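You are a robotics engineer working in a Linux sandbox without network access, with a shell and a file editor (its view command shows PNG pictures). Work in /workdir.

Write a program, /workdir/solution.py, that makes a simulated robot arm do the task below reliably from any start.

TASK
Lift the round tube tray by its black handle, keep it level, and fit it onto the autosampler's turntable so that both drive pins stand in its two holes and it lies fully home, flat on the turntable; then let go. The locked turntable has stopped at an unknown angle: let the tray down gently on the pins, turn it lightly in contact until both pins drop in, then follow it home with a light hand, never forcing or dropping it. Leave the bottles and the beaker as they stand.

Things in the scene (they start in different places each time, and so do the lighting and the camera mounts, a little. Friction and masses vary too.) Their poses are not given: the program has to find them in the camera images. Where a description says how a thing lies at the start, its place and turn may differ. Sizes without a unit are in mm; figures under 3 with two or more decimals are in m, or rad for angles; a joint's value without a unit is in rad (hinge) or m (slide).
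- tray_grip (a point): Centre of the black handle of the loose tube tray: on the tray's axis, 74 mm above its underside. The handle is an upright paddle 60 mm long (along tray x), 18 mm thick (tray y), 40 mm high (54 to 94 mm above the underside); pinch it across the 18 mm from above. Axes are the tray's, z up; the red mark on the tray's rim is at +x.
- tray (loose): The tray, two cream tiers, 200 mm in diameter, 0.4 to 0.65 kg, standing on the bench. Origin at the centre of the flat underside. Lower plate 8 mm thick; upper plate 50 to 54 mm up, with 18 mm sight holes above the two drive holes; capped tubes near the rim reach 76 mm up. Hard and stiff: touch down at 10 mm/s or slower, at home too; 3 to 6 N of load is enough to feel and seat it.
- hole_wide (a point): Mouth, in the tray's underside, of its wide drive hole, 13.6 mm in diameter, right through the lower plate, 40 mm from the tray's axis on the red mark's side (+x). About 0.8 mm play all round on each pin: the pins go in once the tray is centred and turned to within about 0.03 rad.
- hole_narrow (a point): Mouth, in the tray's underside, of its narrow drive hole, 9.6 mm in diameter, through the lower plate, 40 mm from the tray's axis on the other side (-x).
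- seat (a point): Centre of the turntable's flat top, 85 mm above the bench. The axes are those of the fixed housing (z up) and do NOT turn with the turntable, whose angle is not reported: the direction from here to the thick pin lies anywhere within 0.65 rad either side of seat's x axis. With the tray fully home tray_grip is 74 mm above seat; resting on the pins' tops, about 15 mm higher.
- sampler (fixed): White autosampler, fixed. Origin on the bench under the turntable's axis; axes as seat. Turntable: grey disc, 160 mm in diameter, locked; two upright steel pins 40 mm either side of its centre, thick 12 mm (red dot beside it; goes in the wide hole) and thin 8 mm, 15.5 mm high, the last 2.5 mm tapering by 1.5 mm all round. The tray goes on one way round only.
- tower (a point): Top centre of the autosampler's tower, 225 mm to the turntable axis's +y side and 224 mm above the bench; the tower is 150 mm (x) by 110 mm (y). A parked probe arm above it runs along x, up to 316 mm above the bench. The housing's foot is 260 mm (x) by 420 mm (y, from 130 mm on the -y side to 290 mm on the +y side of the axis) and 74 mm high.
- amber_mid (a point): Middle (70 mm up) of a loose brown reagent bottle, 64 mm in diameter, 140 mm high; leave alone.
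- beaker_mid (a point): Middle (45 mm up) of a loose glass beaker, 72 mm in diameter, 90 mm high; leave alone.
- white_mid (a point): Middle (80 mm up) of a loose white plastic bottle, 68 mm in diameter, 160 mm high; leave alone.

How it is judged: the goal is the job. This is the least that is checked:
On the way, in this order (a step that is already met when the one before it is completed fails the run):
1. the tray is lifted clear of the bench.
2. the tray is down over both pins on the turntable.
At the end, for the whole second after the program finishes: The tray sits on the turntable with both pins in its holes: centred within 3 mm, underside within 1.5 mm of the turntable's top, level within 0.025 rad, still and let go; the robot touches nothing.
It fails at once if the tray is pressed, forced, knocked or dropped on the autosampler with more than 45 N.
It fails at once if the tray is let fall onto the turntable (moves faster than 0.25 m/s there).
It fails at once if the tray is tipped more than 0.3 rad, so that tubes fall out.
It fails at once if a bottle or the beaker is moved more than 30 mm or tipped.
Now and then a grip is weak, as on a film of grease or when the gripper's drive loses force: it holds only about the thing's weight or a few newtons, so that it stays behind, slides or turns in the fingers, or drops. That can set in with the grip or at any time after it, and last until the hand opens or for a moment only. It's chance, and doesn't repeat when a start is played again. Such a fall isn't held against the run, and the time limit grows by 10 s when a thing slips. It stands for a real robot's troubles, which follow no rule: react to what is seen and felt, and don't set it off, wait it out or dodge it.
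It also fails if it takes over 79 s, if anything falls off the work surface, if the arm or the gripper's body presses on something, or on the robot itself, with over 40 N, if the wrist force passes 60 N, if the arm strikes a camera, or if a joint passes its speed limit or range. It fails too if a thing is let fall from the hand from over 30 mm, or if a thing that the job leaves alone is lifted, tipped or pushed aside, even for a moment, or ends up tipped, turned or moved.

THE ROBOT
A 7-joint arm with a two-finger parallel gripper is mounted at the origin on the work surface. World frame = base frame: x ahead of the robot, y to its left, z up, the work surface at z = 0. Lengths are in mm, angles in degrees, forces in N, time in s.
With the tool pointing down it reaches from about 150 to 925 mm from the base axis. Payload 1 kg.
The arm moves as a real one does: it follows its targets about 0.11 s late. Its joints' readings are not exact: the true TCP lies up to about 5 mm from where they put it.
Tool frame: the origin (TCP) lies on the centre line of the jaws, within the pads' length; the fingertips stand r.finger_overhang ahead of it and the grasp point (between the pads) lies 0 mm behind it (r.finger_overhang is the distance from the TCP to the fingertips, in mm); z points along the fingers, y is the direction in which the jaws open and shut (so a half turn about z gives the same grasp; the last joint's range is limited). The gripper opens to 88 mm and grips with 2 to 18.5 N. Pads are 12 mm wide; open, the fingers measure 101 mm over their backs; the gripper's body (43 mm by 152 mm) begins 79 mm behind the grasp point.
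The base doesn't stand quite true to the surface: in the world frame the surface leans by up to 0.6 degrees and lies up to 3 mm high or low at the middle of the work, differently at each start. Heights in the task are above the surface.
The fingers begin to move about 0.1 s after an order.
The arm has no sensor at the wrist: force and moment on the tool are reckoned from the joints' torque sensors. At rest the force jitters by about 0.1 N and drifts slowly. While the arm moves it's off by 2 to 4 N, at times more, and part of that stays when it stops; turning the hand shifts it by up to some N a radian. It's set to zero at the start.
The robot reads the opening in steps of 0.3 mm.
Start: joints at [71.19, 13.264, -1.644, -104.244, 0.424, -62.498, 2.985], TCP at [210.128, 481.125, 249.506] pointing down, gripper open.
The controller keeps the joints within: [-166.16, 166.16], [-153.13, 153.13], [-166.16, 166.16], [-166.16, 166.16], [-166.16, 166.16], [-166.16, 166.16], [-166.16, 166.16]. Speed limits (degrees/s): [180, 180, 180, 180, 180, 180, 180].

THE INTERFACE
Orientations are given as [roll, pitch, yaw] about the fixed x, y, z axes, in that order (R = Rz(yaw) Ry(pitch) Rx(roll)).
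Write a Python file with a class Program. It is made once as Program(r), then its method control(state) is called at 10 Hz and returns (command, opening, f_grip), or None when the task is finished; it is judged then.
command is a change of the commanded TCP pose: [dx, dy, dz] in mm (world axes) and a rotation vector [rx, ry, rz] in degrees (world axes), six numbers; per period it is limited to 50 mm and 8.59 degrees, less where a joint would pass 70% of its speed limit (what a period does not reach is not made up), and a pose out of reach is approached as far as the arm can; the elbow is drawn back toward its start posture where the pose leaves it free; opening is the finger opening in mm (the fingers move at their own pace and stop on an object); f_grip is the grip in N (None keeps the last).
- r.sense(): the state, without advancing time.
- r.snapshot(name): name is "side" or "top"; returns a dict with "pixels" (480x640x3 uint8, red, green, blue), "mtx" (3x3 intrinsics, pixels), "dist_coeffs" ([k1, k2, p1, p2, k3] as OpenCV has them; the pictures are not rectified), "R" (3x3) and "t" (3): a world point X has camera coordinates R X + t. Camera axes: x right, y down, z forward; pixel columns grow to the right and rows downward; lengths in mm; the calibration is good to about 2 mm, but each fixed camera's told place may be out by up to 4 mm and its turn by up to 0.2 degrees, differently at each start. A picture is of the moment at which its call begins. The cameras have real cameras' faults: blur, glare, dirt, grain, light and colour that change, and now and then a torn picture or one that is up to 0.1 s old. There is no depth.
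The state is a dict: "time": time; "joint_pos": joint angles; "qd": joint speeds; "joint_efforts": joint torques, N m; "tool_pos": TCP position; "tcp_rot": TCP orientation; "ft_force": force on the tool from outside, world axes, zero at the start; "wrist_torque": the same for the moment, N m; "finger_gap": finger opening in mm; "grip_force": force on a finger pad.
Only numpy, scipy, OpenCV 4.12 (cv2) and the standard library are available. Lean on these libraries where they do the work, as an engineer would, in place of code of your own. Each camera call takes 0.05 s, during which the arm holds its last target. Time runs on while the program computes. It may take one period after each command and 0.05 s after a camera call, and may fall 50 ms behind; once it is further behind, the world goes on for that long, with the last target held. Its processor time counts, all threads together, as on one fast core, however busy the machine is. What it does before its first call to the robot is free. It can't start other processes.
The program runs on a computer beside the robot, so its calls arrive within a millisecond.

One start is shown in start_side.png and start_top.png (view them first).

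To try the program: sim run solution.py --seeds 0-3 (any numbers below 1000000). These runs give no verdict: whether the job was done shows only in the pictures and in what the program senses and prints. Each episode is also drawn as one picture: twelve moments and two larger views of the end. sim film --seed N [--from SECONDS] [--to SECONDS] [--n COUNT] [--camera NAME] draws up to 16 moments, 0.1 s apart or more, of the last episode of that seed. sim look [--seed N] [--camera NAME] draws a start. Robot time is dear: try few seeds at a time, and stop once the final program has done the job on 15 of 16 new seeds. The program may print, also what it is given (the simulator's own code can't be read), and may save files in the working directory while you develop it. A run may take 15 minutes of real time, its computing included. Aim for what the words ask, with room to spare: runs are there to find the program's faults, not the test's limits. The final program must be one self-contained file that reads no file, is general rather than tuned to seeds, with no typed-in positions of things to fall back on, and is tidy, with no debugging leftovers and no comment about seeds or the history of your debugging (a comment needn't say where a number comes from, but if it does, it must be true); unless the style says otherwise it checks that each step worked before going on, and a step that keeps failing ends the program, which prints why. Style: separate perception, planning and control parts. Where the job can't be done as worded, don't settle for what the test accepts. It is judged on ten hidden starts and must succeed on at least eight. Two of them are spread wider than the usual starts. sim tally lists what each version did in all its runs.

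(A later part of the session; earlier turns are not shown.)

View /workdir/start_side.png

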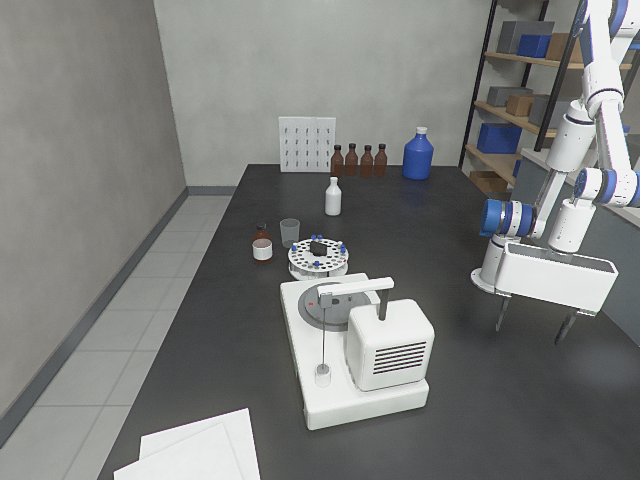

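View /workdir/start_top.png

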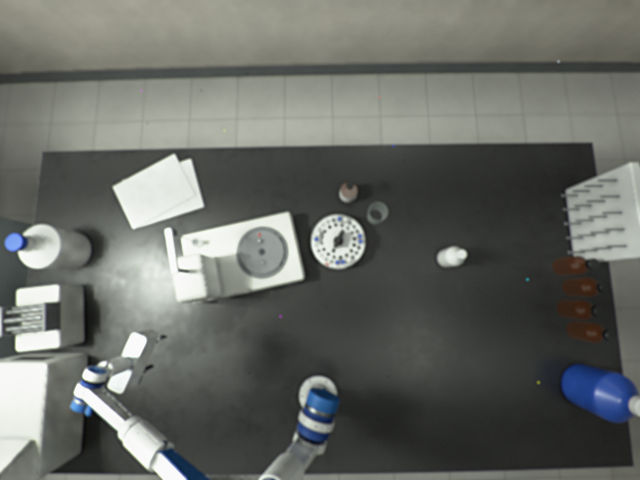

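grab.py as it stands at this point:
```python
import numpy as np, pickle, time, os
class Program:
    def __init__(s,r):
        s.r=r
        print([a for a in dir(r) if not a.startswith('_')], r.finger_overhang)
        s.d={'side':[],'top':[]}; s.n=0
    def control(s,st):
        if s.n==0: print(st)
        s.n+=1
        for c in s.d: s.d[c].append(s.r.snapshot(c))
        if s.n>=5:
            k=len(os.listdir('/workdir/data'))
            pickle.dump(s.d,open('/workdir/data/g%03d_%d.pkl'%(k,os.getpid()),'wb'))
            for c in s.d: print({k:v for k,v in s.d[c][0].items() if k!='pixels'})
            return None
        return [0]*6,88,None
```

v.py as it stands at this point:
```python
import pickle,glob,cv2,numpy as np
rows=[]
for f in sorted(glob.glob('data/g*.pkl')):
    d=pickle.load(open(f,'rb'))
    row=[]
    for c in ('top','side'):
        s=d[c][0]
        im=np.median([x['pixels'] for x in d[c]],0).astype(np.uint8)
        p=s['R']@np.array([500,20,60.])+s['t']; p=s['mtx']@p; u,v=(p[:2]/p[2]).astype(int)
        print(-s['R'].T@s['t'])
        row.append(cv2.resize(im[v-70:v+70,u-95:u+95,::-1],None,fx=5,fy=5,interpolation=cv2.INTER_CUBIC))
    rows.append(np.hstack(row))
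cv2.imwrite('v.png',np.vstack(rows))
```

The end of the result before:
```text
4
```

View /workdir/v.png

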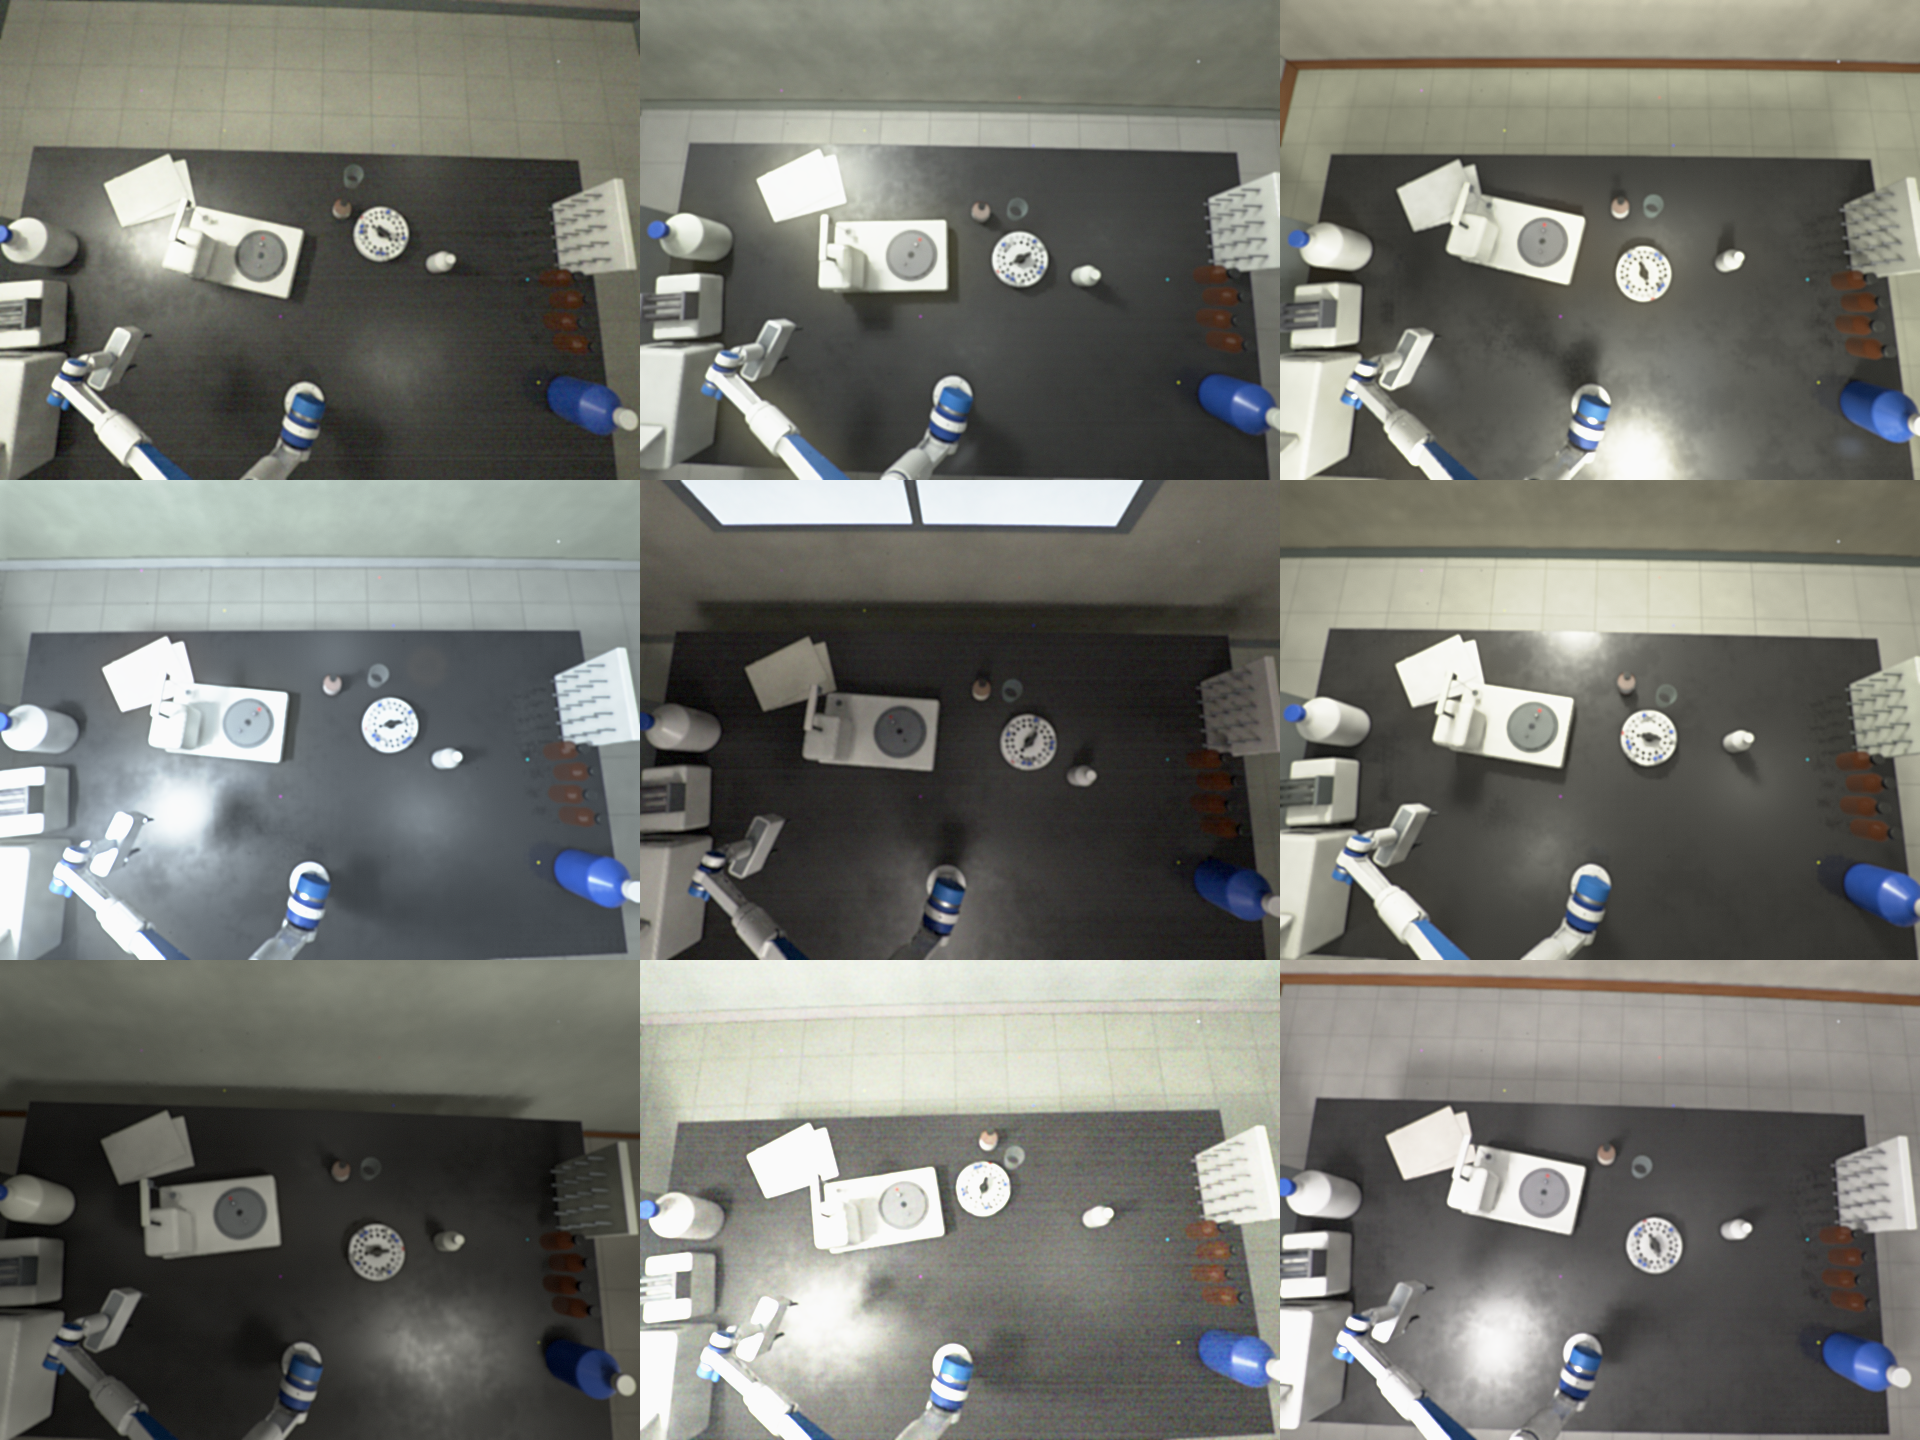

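```bash
cd /workdir; sim run grab.py --seeds 8-9 | grep -c ran; cat > lib.py <<'E'
import pickle,glob,cv2,numpy as np
def proj(s,X):
    X=np.asarray(X,float); sh=X.shape[:-1]
    P=X.reshape(-1,3)@s['R'].T+s['t']; x=P[:,:2]/P[:,2:]
    k1,k2,p1,p2,k3=s['dist_coeffs']; r2=(x**2).sum(1); f=1+r2*(k1+r2*(k2+r2*k3))
    a,b=x.T
    u=a*f+2*p1*a*b+p2*(r2+2*a*a); v=b*f+p1*(r2+2*b*b)+2*p2*a*b
    K=s['mtx']; return np.stack([K[0,0]*u+K[0,2],K[1,1]*v+K[1,2]],-1).reshape(*sh,2)
def rect(s,im,c,z,half,res,yaw=0):
    g=np.arange(-half,half+1e-6,res); A,B=np.meshgrid(g,-g)
    X=np.stack([c[0]+A*np.cos(yaw)-B*np.sin(yaw),c[1]+A*np.sin(yaw)+B*np.cos(yaw),A*0+z],-1)
    uv=proj(s,X).astype(np.float32)
    return cv2.remap(im,uv[...,0],uv[...,1],cv2.INTER_CUBIC)
def load():
    for f in sorted(glob.glob('data/g*.pkl')):
        d=pickle.load(open(f,'rb'))
        yield {c:dict(d[c][0],pixels=np.median([x['pixels'] for x in d[c]],0).astype(np.float32)) for c in d}
E
cat > v.py <<'E'
from lib import *
rows=[]
for d in load():
    s=d['top']; im=s['pixels']
    R=rect(s,im,(500,0),54,450,3); g=R.mean(2)
    yy,xx=np.mgrid[-40:41,-40:41]*3; r=np.hypot(xx,yy)
    T=((r<100)&(r>50)).astype(np.float32)-((r>103)&(r<120))*2.0
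    m=cv2.matchTemplate(g,T.astype(np.float32),cv2.TM_CCOEFF_NORMED); j,i=cv2.minMaxLoc(m)[3]
    c=(500-450+(j+40)*3,450-(i+40)*3)
    R=rect(s,im,(500,0),75,450,3); g=R.mean(2)
    T=(r>93).astype(np.float32)
    m=cv2.matchTemplate(g,T,cv2.TM_CCOEFF_NORMED,mask=(r<115).astype(np.float32)); j,i=cv2.minMaxLoc(m)[3]
    c2=(500-450+(j+40)*3,450-(i+40)*3); print(c,c2)
    rows.append(np.hstack([rect(d[k],d[k]['pixels'],cc,z,120,.5) for k,cc,z in (('top',c,54),('side',c,54),('top',c2,85),('side',c2,85))]))
cv2.imwrite('v.png',np.vstack(rows[:4])[...,::-1]);cv2.imwrite('v2.png',np.vstack(rows[4:])[...,::-1])
E
python3 v.py
```

View /workdir/v.png

View /workdir/v2.png

```text
2
(518, -93) (563, 168)
(530, -168) (542, 240)
(503, -240) (506, 159)
(473, -183) (584, 195)
(563, -303) (572, 219)
(623, -279) (527, 171)
(401, -267) (530, 237)
(644, -126) (584, 171)
[ WARN:0@1.981] global loadsave.cpp:1063 imwrite_ Unsupported depth image for selected encoder is fallbacked to CV_8U.
```

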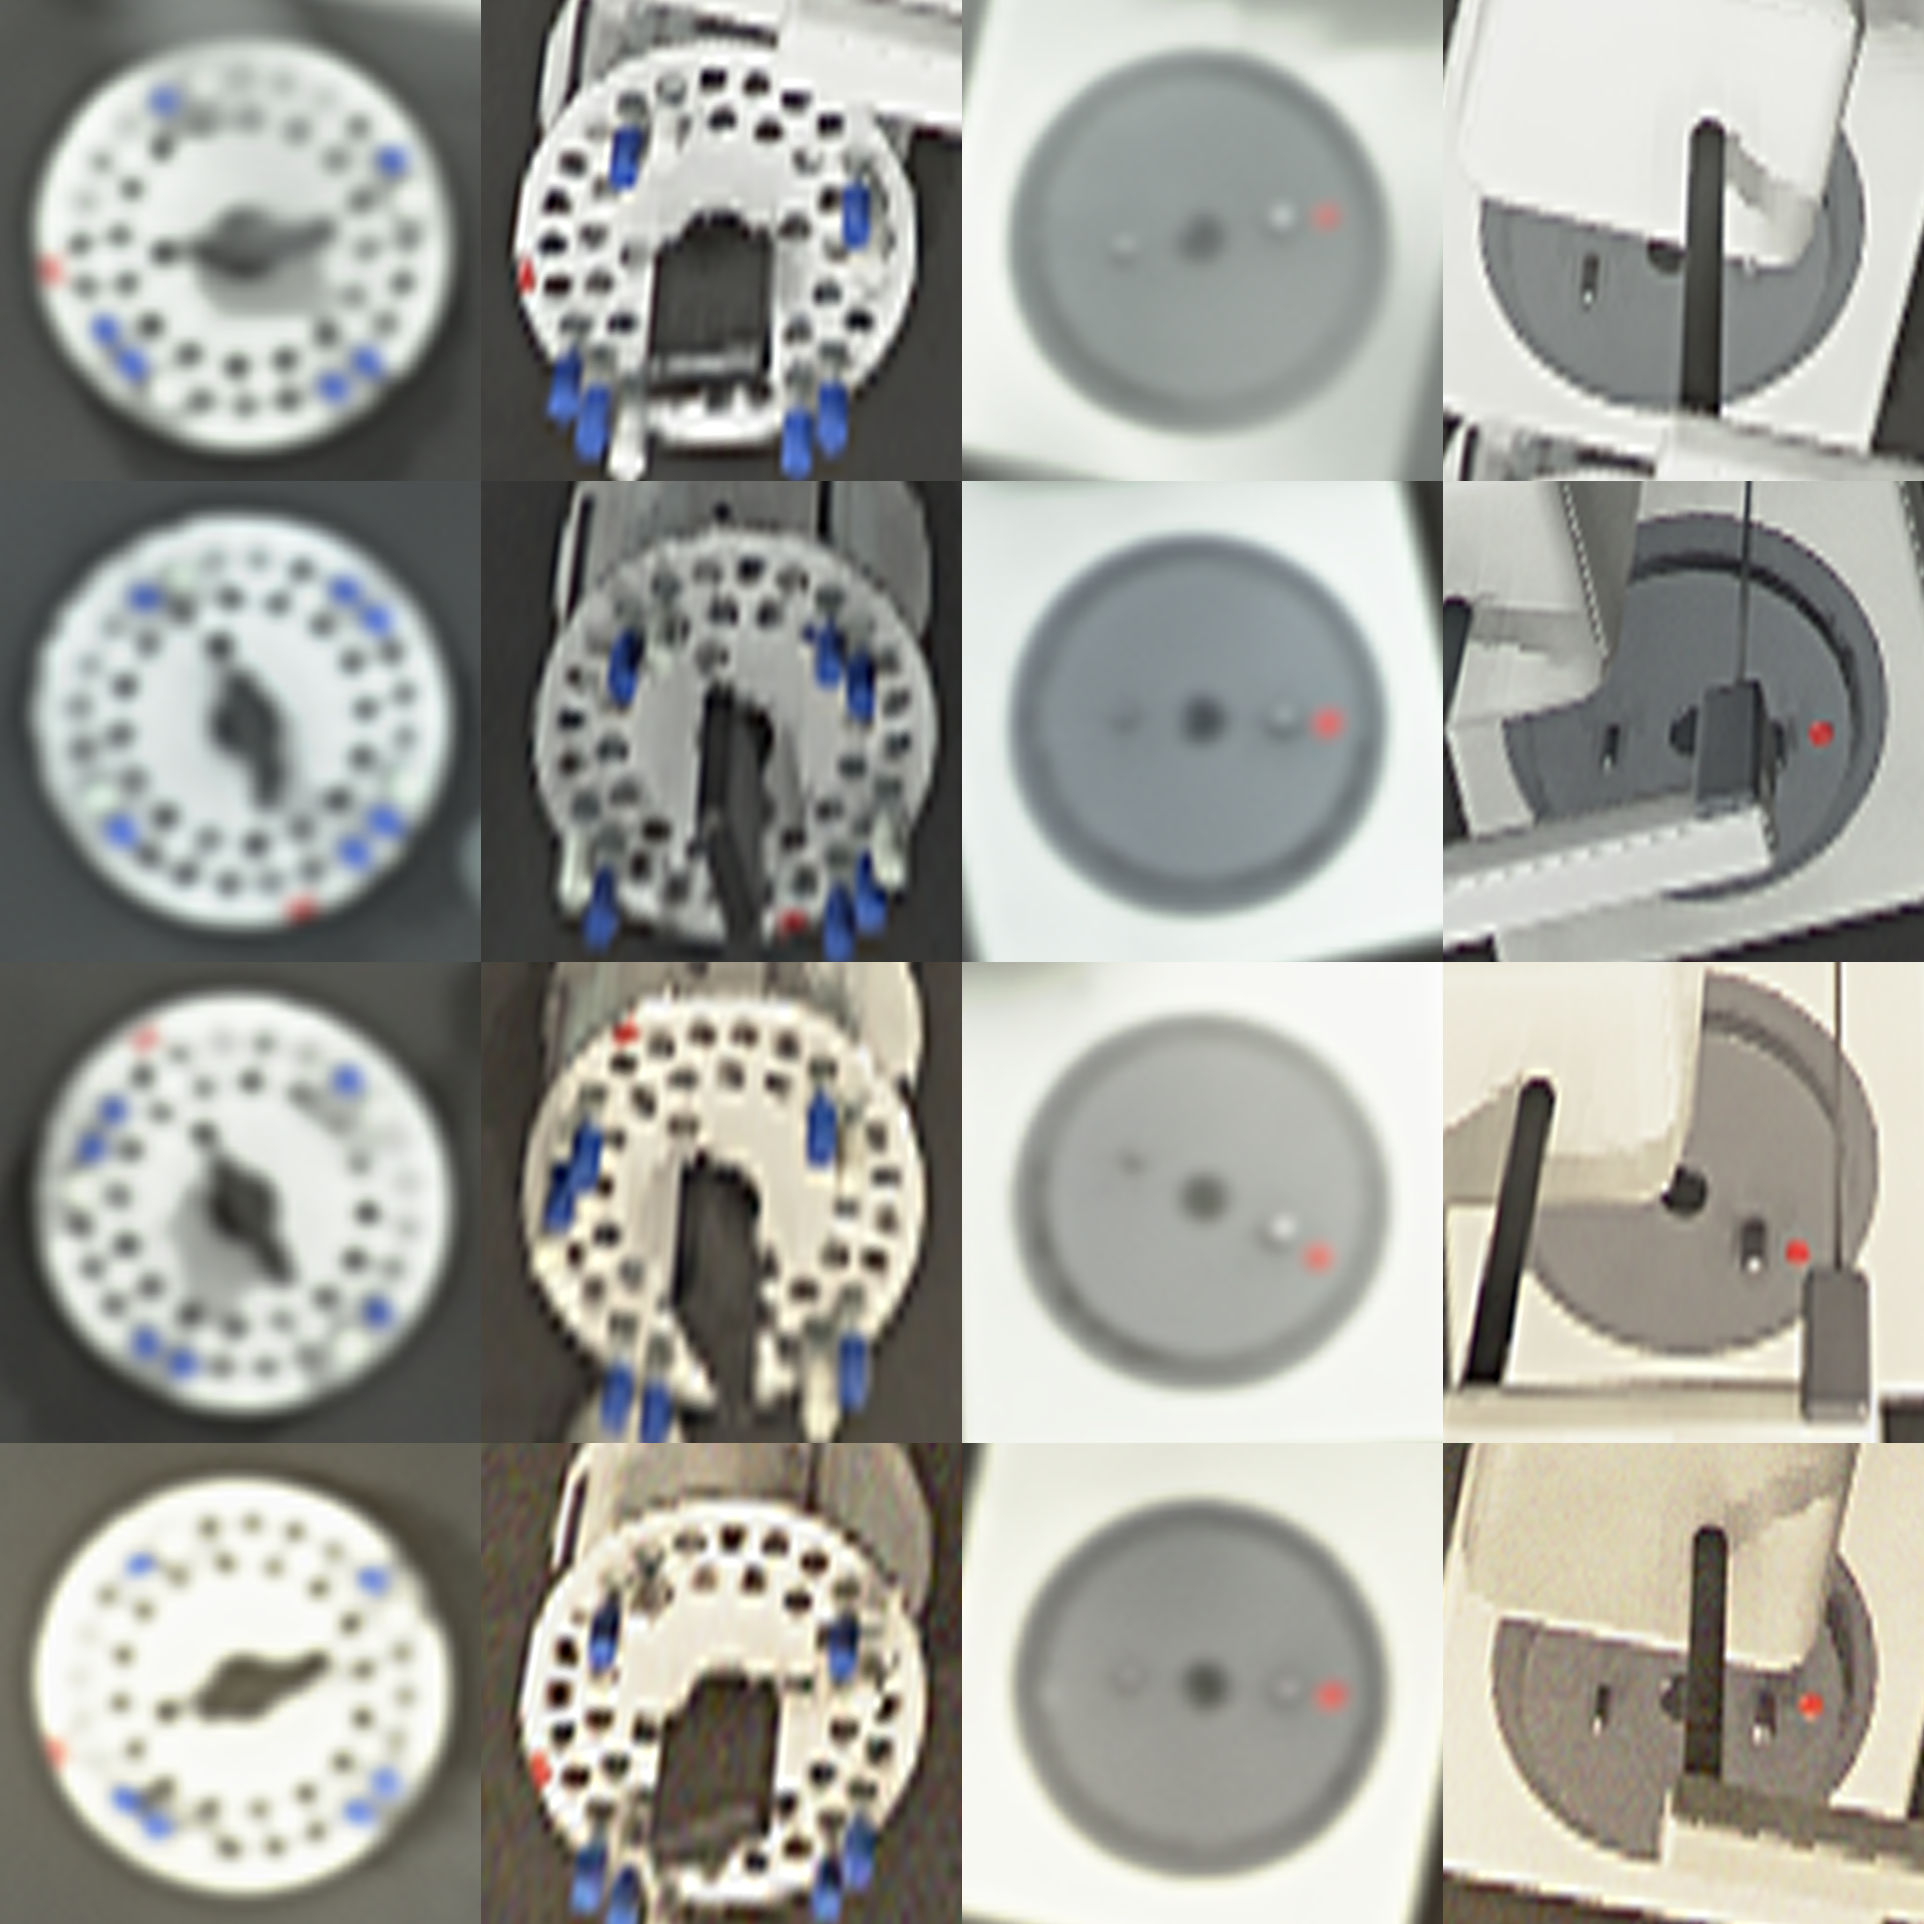

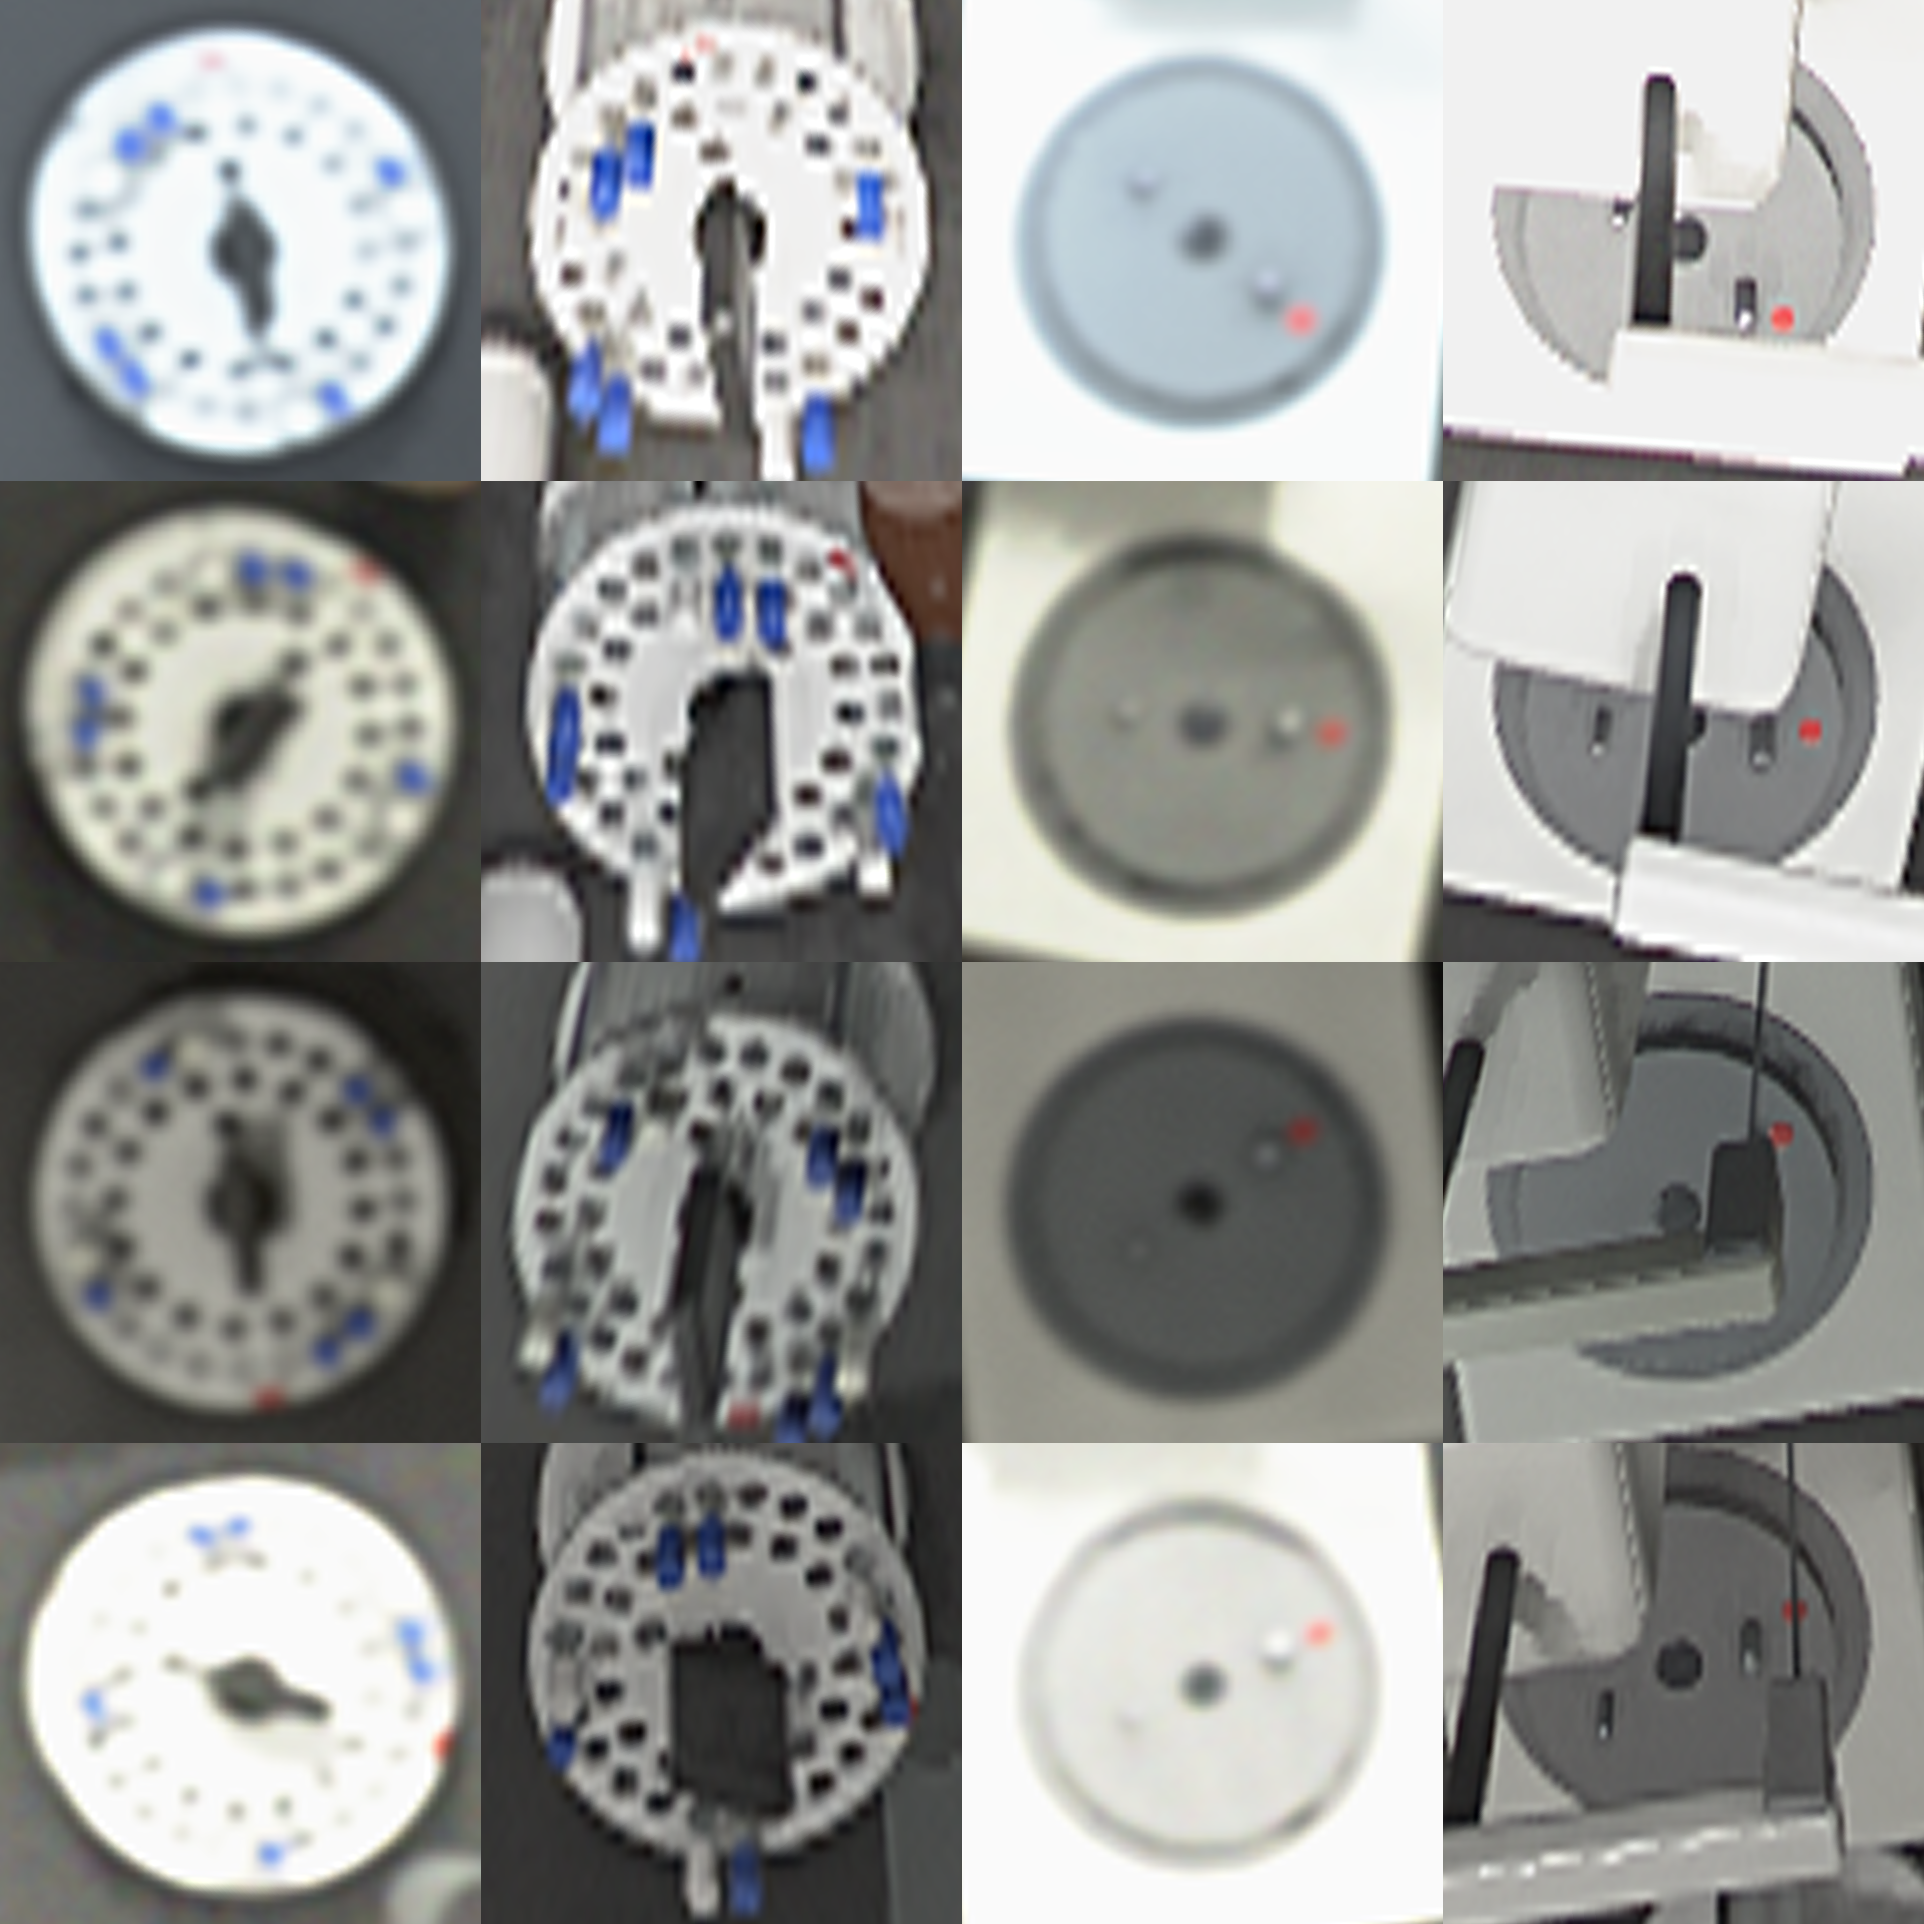

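```bash
cd /workdir; cat > perc.py <<'E'
import cv2
import numpy as np
from scipy.optimize import least_squares
from scipy.spatial.transform import Rotation as Rot

# Tray: features in its own frame (mm).
CAP_ANGLES = np.radians([30, 45, 120, 135, 210, 300])
CAP_RADIUS, CAP_HEIGHT = 80.0, 71.0
MARK = (94.0, 0.0, 54.5)
FEATURES = np.array([(CAP_RADIUS * np.cos(a), CAP_RADIUS * np.sin(a), CAP_HEIGHT)
                     for a in CAP_ANGLES] + [MARK])
SEAT_HEIGHT = 85.0
SURROUND_RADIUS, SURROUND_HEIGHT = 95.0, 75.0
DOT_RADIUS = 63.0
REACH = ((100.0, 950.0), (-750.0, 750.0))


def wrap(angle):
    return (angle + np.pi) % (2 * np.pi) - np.pi


def about_z(angle):
    return Rot.from_rotvec([0.0, 0.0, angle])


class Pose:
    """A rigid transform: position in mm and a scipy rotation."""

    def __init__(self, p, rot):
        self.p, self.rot = np.array(p, float), rot

    def __mul__(self, other):
        return Pose(self.apply(other.p), self.rot * other.rot)

    def inv(self):
        return Pose(-self.rot.inv().apply(self.p), self.rot.inv())

    def apply(self, points):
        return self.rot.apply(points) + self.p

    def shifted(self, dx=0.0, dy=0.0, dz=0.0):
        return Pose(self.p + (dx, dy, dz), self.rot)

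    @property
    def yaw(self):
        x = self.rot.apply([1.0, 0.0, 0.0])
        return np.arctan2(x[1], x[0])

    @property
    def tilt(self):
        return np.arccos(min(1.0, abs(self.rot.as_matrix()[2, 2])))


class View:
    """Several pictures of a still scene from one camera, merged, with the camera's geometry."""

    def __init__(self, shots):
        shot = shots[0]
        self.mtx, self.dist = np.array(shot["mtx"], float), np.array(shot["dist_coeffs"], float)
        self.R, self.t = np.array(shot["R"], float), np.array(shot["t"], float)
        self.centre = -self.R.T @ self.t
        frames = [s["pixels"] for s in shots]
        if len(frames) >= 3:
            total = np.sum(frames, axis=0, dtype=np.float32)
            merged = (total - np.max(frames, axis=0) - np.min(frames, axis=0)) / (len(frames) - 2)
        else:
            merged = np.mean(frames, axis=0, dtype=np.float32)
        self.rgb = merged / np.float32(255)

    def project(self, points):
        points = np.asarray(points, float)
        cam = points.reshape(-1, 3) @ self.R.T + self.t
        x, y = cam[:, 0] / cam[:, 2], cam[:, 1] / cam[:, 2]
        k1, k2, p1, p2, k3 = self.dist
        r2 = x * x + y * y
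        f = 1 + r2 * (k1 + r2 * (k2 + r2 * k3))
        u = x * f + 2 * p1 * x * y + p2 * (r2 + 2 * x * x)
        v = y * f + p1 * (r2 + 2 * y * y) + 2 * p2 * x * y
        uv = np.stack([u, v], -1) * self.mtx.diagonal()[:2] + self.mtx[:2, 2]
        return uv.reshape(points.shape[:-1] + (2,))

    def on_plane(self, uv, z):
        x, y = cv2.undistortPoints(np.array([[uv]], float), self.mtx, self.dist).ravel()
        ray = self.R.T @ (x, y, 1.0)
        return self.centre + ray * (z - self.centre[2]) / ray[2]

    def sample(self, image, points):
        uv = self.project(points).astype(np.float32)
        return cv2.remap(image, uv[..., 0], uv[..., 1], cv2.INTER_CUBIC, borderMode=cv2.BORDER_REPLICATE)


def plane_grid(z, step):
    xs, ys = (np.arange(lo, hi, step) for lo, hi in REACH)
    x, y = np.meshgrid(xs, ys, indexing="ij")
    return np.stack([x, y, np.full_like(x, z)], -1)


def peaks(score, count, spacing):
    score = score.copy()
    for _ in range(count):
        i, j = np.unravel_index(np.argmax(score), score.shape)
        yield i, j
        score[max(i - spacing, 0):i + spacing + 1, max(j - spacing, 0):j + spacing + 1] = -np.inf


def colour_maps(rgb):
    """How much bluer and how much redder than grey each pixel is."""
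    r, g, b = rgb[..., 0], rgb[..., 1], rgb[..., 2]
    return b - 0.5 * (r + g), r - 0.5 * (g + b)


def spots(image):
    return cv2.GaussianBlur(image, (0, 0), 1.0) - cv2.GaussianBlur(image, (0, 0), 4.0)


def fit_blobs(image, guesses, sigma, reach):
    """Fit Gaussian spots on a sloping ground; returns centres, heights, width, rms misfit."""
    guesses = np.asarray(guesses, float)
    n = len(guesses)
    lo = np.floor(guesses.min(0) - reach).astype(int)
    hi = np.ceil(guesses.max(0) + reach).astype(int)
    if lo.min() < 0 or hi[0] >= image.shape[1] or hi[1] >= image.shape[0]:
        return None
    uv = np.stack(np.meshgrid(np.arange(lo[0], hi[0] + 1), np.arange(lo[1], hi[1] + 1)), -1).reshape(-1, 2)
    uv = uv[np.linalg.norm(uv[:, None] - guesses, axis=2).min(1) <= reach]
    values = image[uv[:, 1], uv[:, 0]].astype(float)

    def solve(x):
        d2 = ((uv[:, None] - guesses - x[:2]) ** 2).sum(2)
        basis = np.column_stack([np.exp(-0.5 * d2 / x[2] ** 2), np.ones(len(uv))])
        weights = np.linalg.lstsq(basis, values, rcond=None)[0]
        return basis @ weights - values, weights

    scale = np.ptp(values) + 1e-9
    fit = least_squares(lambda x: solve(x)[0] / scale, [0.0, 0.0, sigma], method="lm", max_nfev=60,
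                        xtol=1e-3, ftol=1e-4)
    misfit, weights = solve(fit.x)
    return guesses + fit.x[:2], weights[:n], abs(fit.x[2]), np.sqrt(np.mean(misfit ** 2))


def tray_candidates(view, z, count=3):
    blue, red = (spots(m) for m in colour_maps(view.rgb))
    step, pad = 4.0, 26
    maps = []
    for image, height in ((blue, CAP_HEIGHT), (red, MARK[2])):
        flat = view.sample(image, plane_grid(z + height, step))
        flat = cv2.dilate(np.sqrt(np.maximum(flat, 0)), np.ones((2, 2), np.uint8))
        maps.append(np.pad(flat, pad))
    grid = plane_grid(z, step)
    h, w = grid.shape[:2]
    best, best_yaw = np.zeros((h, w), np.float32), np.zeros((h, w))
    for yaw in np.radians(np.arange(0, 360, 3)):
        cells = np.round(about_z(yaw).apply(FEATURES)[:, :2] / step).astype(int) + pad
        score = sum(maps[k == 6][i:i + h, j:j + w] for k, (i, j) in enumerate(cells))
        best_yaw[score > best] = yaw
        best = np.maximum(best, score)
    return [(best[i, j], Pose(grid[i, j], about_z(best_yaw[i, j]))) for i, j in peaks(best, count, 8)]
E
cat > t1.py <<'E'
from perc import *
import pickle,glob,time
np.set_printoptions(precision=2,suppress=True,linewidth=170)
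for f in sorted(glob.glob('data/g*.pkl')):
    d=pickle.load(open(f,'rb')); t=time.time(); top=View(d['top']); side=View(d['side']); t1=time.time()
    c=tray_candidates(top,0); print(f,t1-t,time.time()-t1,[(round(float(s),2),p.p[:2],round(np.degrees(p.yaw))) for s,p in c])
    P=c[0][1]
    lin=top.rgb**2.2
    uv=top.project(P.apply(FEATURES)); c0=top.project(P.apply([0,0,54])).astype(int)
    pt=lin[c0[1]-16:c0[1]+16,c0[0]-16:c0[0]+16].reshape(-1,3); wh=np.median(pt[pt.sum(1)>np.median(pt.sum(1))],0)
    bl,rd=colour_maps(lin/wh)
    for g in ([0,1],[2,3],[4],[5],[6]):
        r=fit_blobs(rd if g==[6] else bl,uv[g],1.6,4.5)
        X=np.array([P.inv().apply(top.on_plane(u,FEATURES[k,2])) for u,k in zip(r[0],g)])
        print('  ',np.hypot(X[:,0],X[:,1]),np.degrees(np.arctan2(X[:,1],X[:,0])),r[1],round(r[2],2),round(r[3],3))
    # seat
    grid=plane_grid(75,4.); g=top.sample(top.rgb.mean(2),grid)
    yy,xx=np.mgrid[-30:31,-30:31]*4; r=np.hypot(xx,yy)
    T=(np.clip((r-95)/8,-1,1)*(r<118)*(r>76)).astype(np.float32); T[r<12]=-1
    m=cv2.matchTemplate(g,T,cv2.TM_CCOEFF_NORMED,mask=(T!=0).astype(np.float32))
    pk=list(peaks(m,3,10)); print('  seat',[(round(float(m[i,j]),2),grid[i+30,j+30,:2]) for i,j in pk])
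    c=grid[pk[0][0]+30,pk[0][1]+30]
    for it in range(2):
        a=np.linspace(0,2*np.pi,120,endpoint=False); rr=np.arange(82,108,.5)
        dirs=np.stack([np.cos(a),np.sin(a),0*a],1)
        pr=top.sample(top.rgb.mean(2)**2.2,c+dirs[:,None]*rr[None,:,None])
        gr=np.maximum(np.gradient(cv2.GaussianBlur(pr,(9,1),2),axis=1),0); gr=np.maximum(gr-.5*gr.max(1,keepdims=True),0)
        e=(gr*rr).sum(1)/gr.sum(1)
        s=least_squares(lambda x:dirs[:,:2]@x[:2]+x[2]-e,[0,0,95],loss='soft_l1',f_scale=.3); c=c+[*s.x[:2],0]
    r=fit_blobs(-top.rgb.mean(2)**2.2,[top.project([*c[:2],85])],2.2,7)
    h=top.on_plane(r[0][0],85)
    bl,rd=colour_maps(lin/np.median(top.sample(lin,h+dirs[None]*50)[0],0))
    k=np.argmax(top.sample(rd,h+dirs[None]*63)[0]); r2=fit_blobs(rd,[top.project(h+dirs[k]*63)],1.6,5); dd=top.on_plane(r2[0][0],85)-h
    print('  ring',c,s.x[2],np.std(s.fun),'hub-ring',h-c,r[1:],'ray',(c-top.centre)[:2]/1200,'dot',np.hypot(*dd[:2]),np.arctan2(dd[1],dd[0]),r2[1:])
E
python3 t1.py | sed 's/np.float64//g;s/array//g'
```

```text
data/g000_861.pkl 0.01896357536315918 0.06868696212768555 [(2.84, ([520., -94.]), -177), (1.2, ([ 524., -210.]), 9), (1.11, ([ 648., -106.]), 87)]
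   [82.86 82.13] [28.25 42.77] [0.64 0.69] 1.6 0.023
   [83.34 82.44] [117.8  132.25] [0.6  0.61] 1.58 0.021
   [82.67] [-152.87] [0.58] 1.59 0.016
   [81.64] [-62.29] [0.49] 1.64 0.01
   [96.51] [5.17] [0.58] 1.48 0.034
  seat [(0.94, ([564., 170.])), (0.35, ([336., 206.])), (0.34, ([548., 626.]))]
  ring [563.32 168.41  75.  ] 97.50179493684934 0.43574587806525183 hub-ring [-0.56  0.24 10.  ] (([0.2]), (2.4707655300395297), (0.0097291537558573)) ray [0.17 0.2 ] dot 63.36080738016146 0.17869910291272287 (([1.03]), (1.3988829717683138), (0.011112488120037964))
data/g001_862.pkl 0.015296459197998047 0.045557260513305664 [(3.0, ([ 536., -166.]), -78), (1.29, ([ 644., -174.]), -174), (1.26, ([ 520., -278.]), 0)]
   [81.99 79.97] [24.61 39.33] [0.65 0.68] 1.62 0.027
   [77.97 77.34] [118.06 133.51] [0.66 0.55] 1.56 0.024
   [82.46] [-149.16] [0.49] 1.75 0.013
   [86.52] [-62.41] [0.72] 1.63 0.015
   [96.88] [2.22] [0.49] 1.53 0.031
  seat [(0.97, ([540., 242.])), (0.42, ([592.,  22.])), (0.39, ([744., 342.]))]
  ring [540.81 240.11  75.  ] 96.56035173928922 0.5031826049940495 hub-ring [ 1.24  0.27 10.  ] (([0.24]), (2.295061710780962), (0.013642126328965973)) ray [0.15 0.24] dot 62.87509696571249 -0.020358063195400386 (([2.33]), (1.4031745225092043), (0.018596925177755606))
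data/g002_3555.pkl 0.01245570182800293 0.04584479331970215 [(2.8, ([ 504., -238.]), 114), (1.22, ([ 620., -226.]), 105), (1.15, ([ 520., -354.]), 15)]
   [79.36 79.74] [30.98 46.06] [0.46 0.45] 1.58 0.018
   [85.22 85.38] [120.87 134.93] [0.48 0.52] 1.58 0.018
   [85.41] [-153.4] [0.45] 1.59 0.014
   [79.22] [-63.8] [0.6] 1.57 0.015
   [92.8] [6.91] [0.48] 1.34 0.021
  seat [(0.95, ([504., 158.])), (0.41, ([564., -58.])), (0.38, ([280., 318.]))]
  ring [506.38 160.52  75.  ] 95.56557390099513 0.33714841560611064 hub-ring [ 0.    0.21 10.  ] (([0.34]), (2.44079017337285), (0.015984890906646718)) ray [0.12 0.18] dot 64.74960106576074 -0.464900606286189 (([1.29]), (1.408851072225151), (0.015231251732317626))
data/g003_3556.pkl 0.009582281112670898 0.05063819885253906 [(2.88, ([ 476., -186.]), -168), (1.36, ([ 460., -222.]), -48), (1.3, ([ 512., -162.]), 165)]
   [81.38 80.86] [28.69 43.47] [0.66 0.67] 1.49 0.031
   [80.86 80.77] [119.82 134.67] [0.64 0.62] 1.52 0.025
   [82.23] [-149.62] [0.62] 1.43 0.024
   [83.15] [-60.92] [0.61] 1.35 0.028
   [2218.76] [-114.36] [-344.39] 2123.94 0.1
  seat [(0.97, ([584., 194.])), (0.41, ([600., -42.])), (0.37, ([288., 254.]))]
  ring [585.19 194.36  75.  ] 95.88564107798523 0.4083593184571697 hub-ring [ 0.67 -0.37 10.  ] (([0.28]), (2.313763934952559), (0.011537904947309949)) ray [0.19 0.21] dot 62.8891433222963 -0.0848129600488269 (([1.81]), (1.381751593086238), (0.020777165279324487))
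data/g004_3559.pkl 0.010799407958984375 0.045142173767089844 [(3.01, ([ 564., -306.]), 93), (1.46, ([ 672., -330.]), 180), (1.35, ([ 592., -266.]), 126)]
   [78.84 78.7 ] [29.48 44.72] [0.72 0.75] 1.74 0.031
   [83.04 83.1 ] [120.4  134.84] [0.65 0.68] 1.67 0.046
   [83.87] [-152.36] [0.65] 1.6 0.046
   [81.13] [-63.24] [0.71] 1.52 0.032
   [94.14] [6.17] [0.24] 1.17 0.051
  seat [(0.91, ([572., 218.])), (0.45, ([232., 214.])), (0.36, ([576., 426.]))]
  ring [572.48 220.08  75.  ] 93.44850341873136 0.5426733560381296 hub-ring [ 1.17 -0.88 10.  ] (([0.5]), (2.373840980077799), (0.018253339403443168)) ray [0.18 0.22] dot 62.232335721337584 -0.6986408120754853 (([1.46]), (1.4967793888766443), (0.027335630816640477))
data/g005_3551.pkl 0.008820533752441406 0.04710793495178223 [(2.71, ([ 628., -278.]), 45), (1.31, ([ 724., -222.]), -138), (1.27, ([ 648., -122.]), 138)]
   [77.72 77.99] [30.51 45.92] [0.49 0.5 ] 1.57 0.021
   [83.03 84.13] [123.34 137.67] [0.43 0.49] 1.58 0.016
   [86.82] [-150.43] [0.47] 1.55 0.014
   [81.65] [-63.34] [0.57] 1.59 0.016
   [91.63] [6.94] [0.37] 1.44 0.014
  seat [(0.89, ([528., 170.])), (0.37, ([588., -78.])), (0.32, ([ 640., -470.]))]
  ring [527.52 169.95  75.  ] 97.92567928727281 0.4678851812757299 hub-ring [-0.21 -1.45 10.  ] (([0.23]), (2.368750908726306), (0.011973681509691239)) ray [0.14 0.18] dot 64.53160816351539 -0.051370415217759605 (([1.47]), (1.4301842268563407), (0.01686667684964538))
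data/g006_7872.pkl 0.009007930755615234 0.04915428161621094 [(2.26, ([ 404., -266.]), -87), (0.94, ([ 376., -374.]), 87), (0.91, ([ 292., -242.]), -93)]
   [83.17 81.41] [25.45 39.97] [0.51 0.48] 1.69 0.024
   [78.62 77.96] [118.03 133.36] [0.39 0.41] 1.54 0.016
   [81.86] [-148.72] [0.47] 1.77 0.017
   [86.76] [-61.32] [0.47] 1.65 0.013
   [97.64] [3.4] [0.43] 1.54 0.029
  seat [(0.97, ([528., 238.])), (0.37, ([740., 330.])), (0.33, ([592., 478.]))]
  ring [528.75 235.65  75.  ] 98.21624404604736 0.2134846949426763 hub-ring [ 0.13  0.64 10.  ] (([0.09]), (2.43213807787219), (0.00420475579439368)) ray [0.12 0.23] dot 63.01225096108351 0.611716986977278 (([1.81]), (1.430294887652728), (0.026232646577637006))
data/g007_7873.pkl 0.014800786972045898 0.04594254493713379 [(2.61, ([ 652., -126.]), -21), (1.37, ([792., -58.]), 90), (1.35, ([652., -90.]), -141)]
   [78.9 77.4] [25.75 41.07] [0.61 0.63] 1.41 0.045
   [80.08 79.77] [119.16 134.17] [0.49 0.56] 1.14 0.043
   [84.61] [-152.28] [0.57] 1.28 0.032
   [83.48] [-66.28] [0.62] 1.2 0.028
   [96.6] [2.63] [0.6] 0.99 0.061
  seat [(0.81, ([584., 174.])), (0.42, ([548., 602.])), (0.38, ([784., 342.]))]
  ring [583.91 171.79  75.  ] 92.32811313096077 1.089684806420972 hub-ring [ 0.83 -2.06 10.  ] (([0.75]), (2.1027643240823637), (0.029130562264943358)) ray [0.18 0.18] dot 63.40373718215307 0.42784903153958354 (([0.76]), (1.391657837626006), (0.016749666126244754))
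```

```bash
cd /workdir; cat > t2.py <<'E'
from perc import *
import pickle,glob,time
np.set_printoptions(precision=2,suppress=True,linewidth=170)
for f in sorted(glob.glob('data/g*.pkl')):
    d=pickle.load(open(f,'rb')); top=View(d['top'])
    grid=plane_grid(75,4.); g=top.sample(top.rgb.mean(2),grid)
    yy,xx=np.mgrid[-30:31,-30:31]*4; r=np.hypot(xx,yy)
    T=(np.clip((r-95)/8,-1,1)*(r<118)*(r>76)).astype(np.float32); T[r<12]=-1
    m=cv2.matchTemplate(g,T,cv2.TM_CCOEFF_NORMED,mask=(T!=0).astype(np.float32))
    pk=list(peaks(m,3,10)); c0=grid[pk[0][0]+30,pk[0][1]+30]
    print(f)
    for gam,vs in [(.5,top),(1,top),(2.2,top)]+[(1,View([x])) for x in d['top'][:3]]:
      c=c0; L=vs.rgb[...,1]**gam
      for it in range(2):
        a=np.linspace(0,2*np.pi,120,endpoint=False); rr=np.arange(82,108,.5)
        dirs=np.stack([np.cos(a),np.sin(a),0*a],1)
        pr=top.sample(L,c+dirs[:,None]*rr[None,:,None])
        gr=np.maximum(np.gradient(cv2.GaussianBlur(pr,(9,1),2),axis=1),0); gr=np.maximum(gr-.5*gr.max(1,keepdims=True),0)
        e=(gr*rr).sum(1)/gr.sum(1)
        s=least_squares(lambda x:dirs[:,:2]@x[:2]+x[2]-e,[0,0,95],loss='soft_l1',f_scale=.3); c=c+[*s.x[:2],0]
      r=fit_blobs(-L,[top.project([*c[:2],85])],2.2,6)
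      h=top.on_plane(r[0][0],85)
      print('  ',gam,c[:2]-c0[:2],s.x[2].round(1),np.std(s.fun).round(2),(h-c0)[:2],(h-c)[:2])
E
python3 t2.py
```

```text
data/g000_861.pkl
   0.5 [-0.61 -1.52] 96.4 0.51 [-1.17 -1.26] [-0.56  0.27]
   1 [-0.58 -1.53] 96.7 0.5 [-1.18 -1.26] [-0.61  0.28]
   2.2 [-0.52 -1.54] 97.3 0.5 [-1.22 -1.25] [-0.7   0.29]
   1 [-0.6  -1.51] 96.7 0.5 [-1.21 -1.25] [-0.61  0.26]
   1 [-0.62 -1.51] 96.7 0.5 [-1.16 -1.23] [-0.54  0.28]
   1 [-0.58 -1.55] 96.7 0.52 [-1.2  -1.24] [-0.62  0.31]
data/g001_862.pkl
   0.5 [ 0.87 -1.7 ] 95.2 0.45 [ 2.32 -1.49] [1.45 0.21]
   1 [ 0.84 -1.75] 95.6 0.46 [ 2.25 -1.49] [1.4  0.25]
   2.2 [ 0.79 -1.78] 96.3 0.51 [ 2.04 -1.49] [1.25 0.29]
   1 [ 0.83 -1.77] 95.6 0.46 [ 2.24 -1.47] [1.41 0.3 ]
   1 [ 0.83 -1.75] 95.6 0.46 [ 2.28 -1.5 ] [1.45 0.24]
   1 [ 0.84 -1.72] 95.6 0.46 [ 2.2  -1.54] [1.36 0.18]
data/g002_3555.pkl
   0.5 [2.52 2.76] 94.5 0.42 [2.45 2.91] [-0.07  0.15]
   1 [2.47 2.71] 94.7 0.4 [2.41 2.89] [-0.06  0.18]
   2.2 [2.41 2.66] 95.3 0.36 [2.31 2.83] [-0.1   0.17]
   1 [2.45 2.72] 94.7 0.41 [2.37 2.91] [-0.08  0.18]
   1 [2.5  2.71] 94.8 0.43 [2.39 2.86] [-0.11  0.15]
   1 [2.42 2.73] 94.7 0.4 [2.43 3.  ] [0.01 0.26]
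data/g003_3556.pkl
   0.5 [1.07 0.32] 94.5 0.44 [1.93 0.08] [ 0.86 -0.24]
   1 [1.1  0.37] 94.9 0.45 [1.91 0.08] [ 0.8  -0.29]
   2.2 [1.17 0.46] 95.6 0.44 [1.87 0.08] [ 0.69 -0.38]
   1 [0.85 0.33] 95.1 0.51 [1.72 0.12] [ 0.87 -0.21]
   1 [1.08 0.4 ] 94.7 0.39 [1.9  0.09] [ 0.82 -0.31]
   1 [1.54 0.39] 95.0 0.52 [2.16 0.07] [ 0.63 -0.32]
data/g004_3559.pkl
   0.5 [0.49 2.31] 92.5 0.56 [1.61 1.35] [ 1.12 -0.96]
   1 [0.49 2.27] 92.7 0.55 [1.59 1.36] [ 1.11 -0.91]
   2.2 [0.47 2.23] 93.2 0.55 [1.55 1.39] [ 1.08 -0.84]
   1 [0.48 2.27] 92.7 0.56 [1.59 1.38] [ 1.1 -0.9]
   1 [0.48 2.27] 92.7 0.56 [1.58 1.34] [ 1.09 -0.92]
   1 [0.51 2.28] 92.7 0.55 [1.6  1.35] [ 1.1  -0.94]
data/g005_3551.pkl
   0.5 [-0.52 -0.02] 96.3 0.41 [-0.83 -1.59] [-0.31 -1.58]
   1 [-0.51  0.01] 96.8 0.39 [-0.82 -1.54] [-0.31 -1.54]
   2.2 [-0.52  0.12] 97.8 0.53 [-0.8  -1.41] [-0.28 -1.53]
   1 [-0.39  0.06] 96.8 0.46 [-0.99 -1.57] [-0.61 -1.63]
   1 [-0.74  0.08] 96.8 0.48 [-1.7  -1.71] [-0.96 -1.79]
   1 [-0.2  0. ] 96.7 0.4 [-0.18 -1.05] [ 0.01 -1.05]
data/g006_7872.pkl
   0.5 [ 0.55 -2.33] 96.3 0.31 [ 0.93 -1.56] [0.38 0.77]
   1 [ 0.6 -2.3] 96.9 0.26 [ 0.9  -1.57] [0.3  0.73]
   2.2 [ 0.71 -2.25] 98.2 0.21 [ 0.82 -1.59] [0.1  0.65]
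   1 [ 0.6  -2.34] 96.9 0.33 [ 0.52 -1.59] [-0.09  0.75]
   1 [ 0.61 -2.34] 96.9 0.31 [ 1.15 -1.56] [0.53 0.79]
   1 [ 0.61 -2.26] 96.9 0.34 [ 0.77 -1.6 ] [0.16 0.66]
data/g007_7873.pkl
   0.5 [ 0.09 -1.87] 91.5 0.99 [ 0.8  -3.99] [ 0.71 -2.12]
   1 [ 0.04 -1.93] 91.7 1.02 [ 0.82 -4.  ] [ 0.78 -2.07]
   2.2 [-0.11 -2.02] 92.1 1.13 [ 0.86 -4.01] [ 0.97 -1.99]
   1 [-0.09 -2.09] 91.6 1.07 [ 0.88 -4.02] [ 0.96 -1.93]
   1 [ 0.1  -2.09] 91.6 1.29 [ 0.53 -4.17] [ 0.43 -2.08]
   1 [-0.29 -1.76] 91.8 1.06 [ 0.76 -4.05] [ 1.05 -2.29]
```

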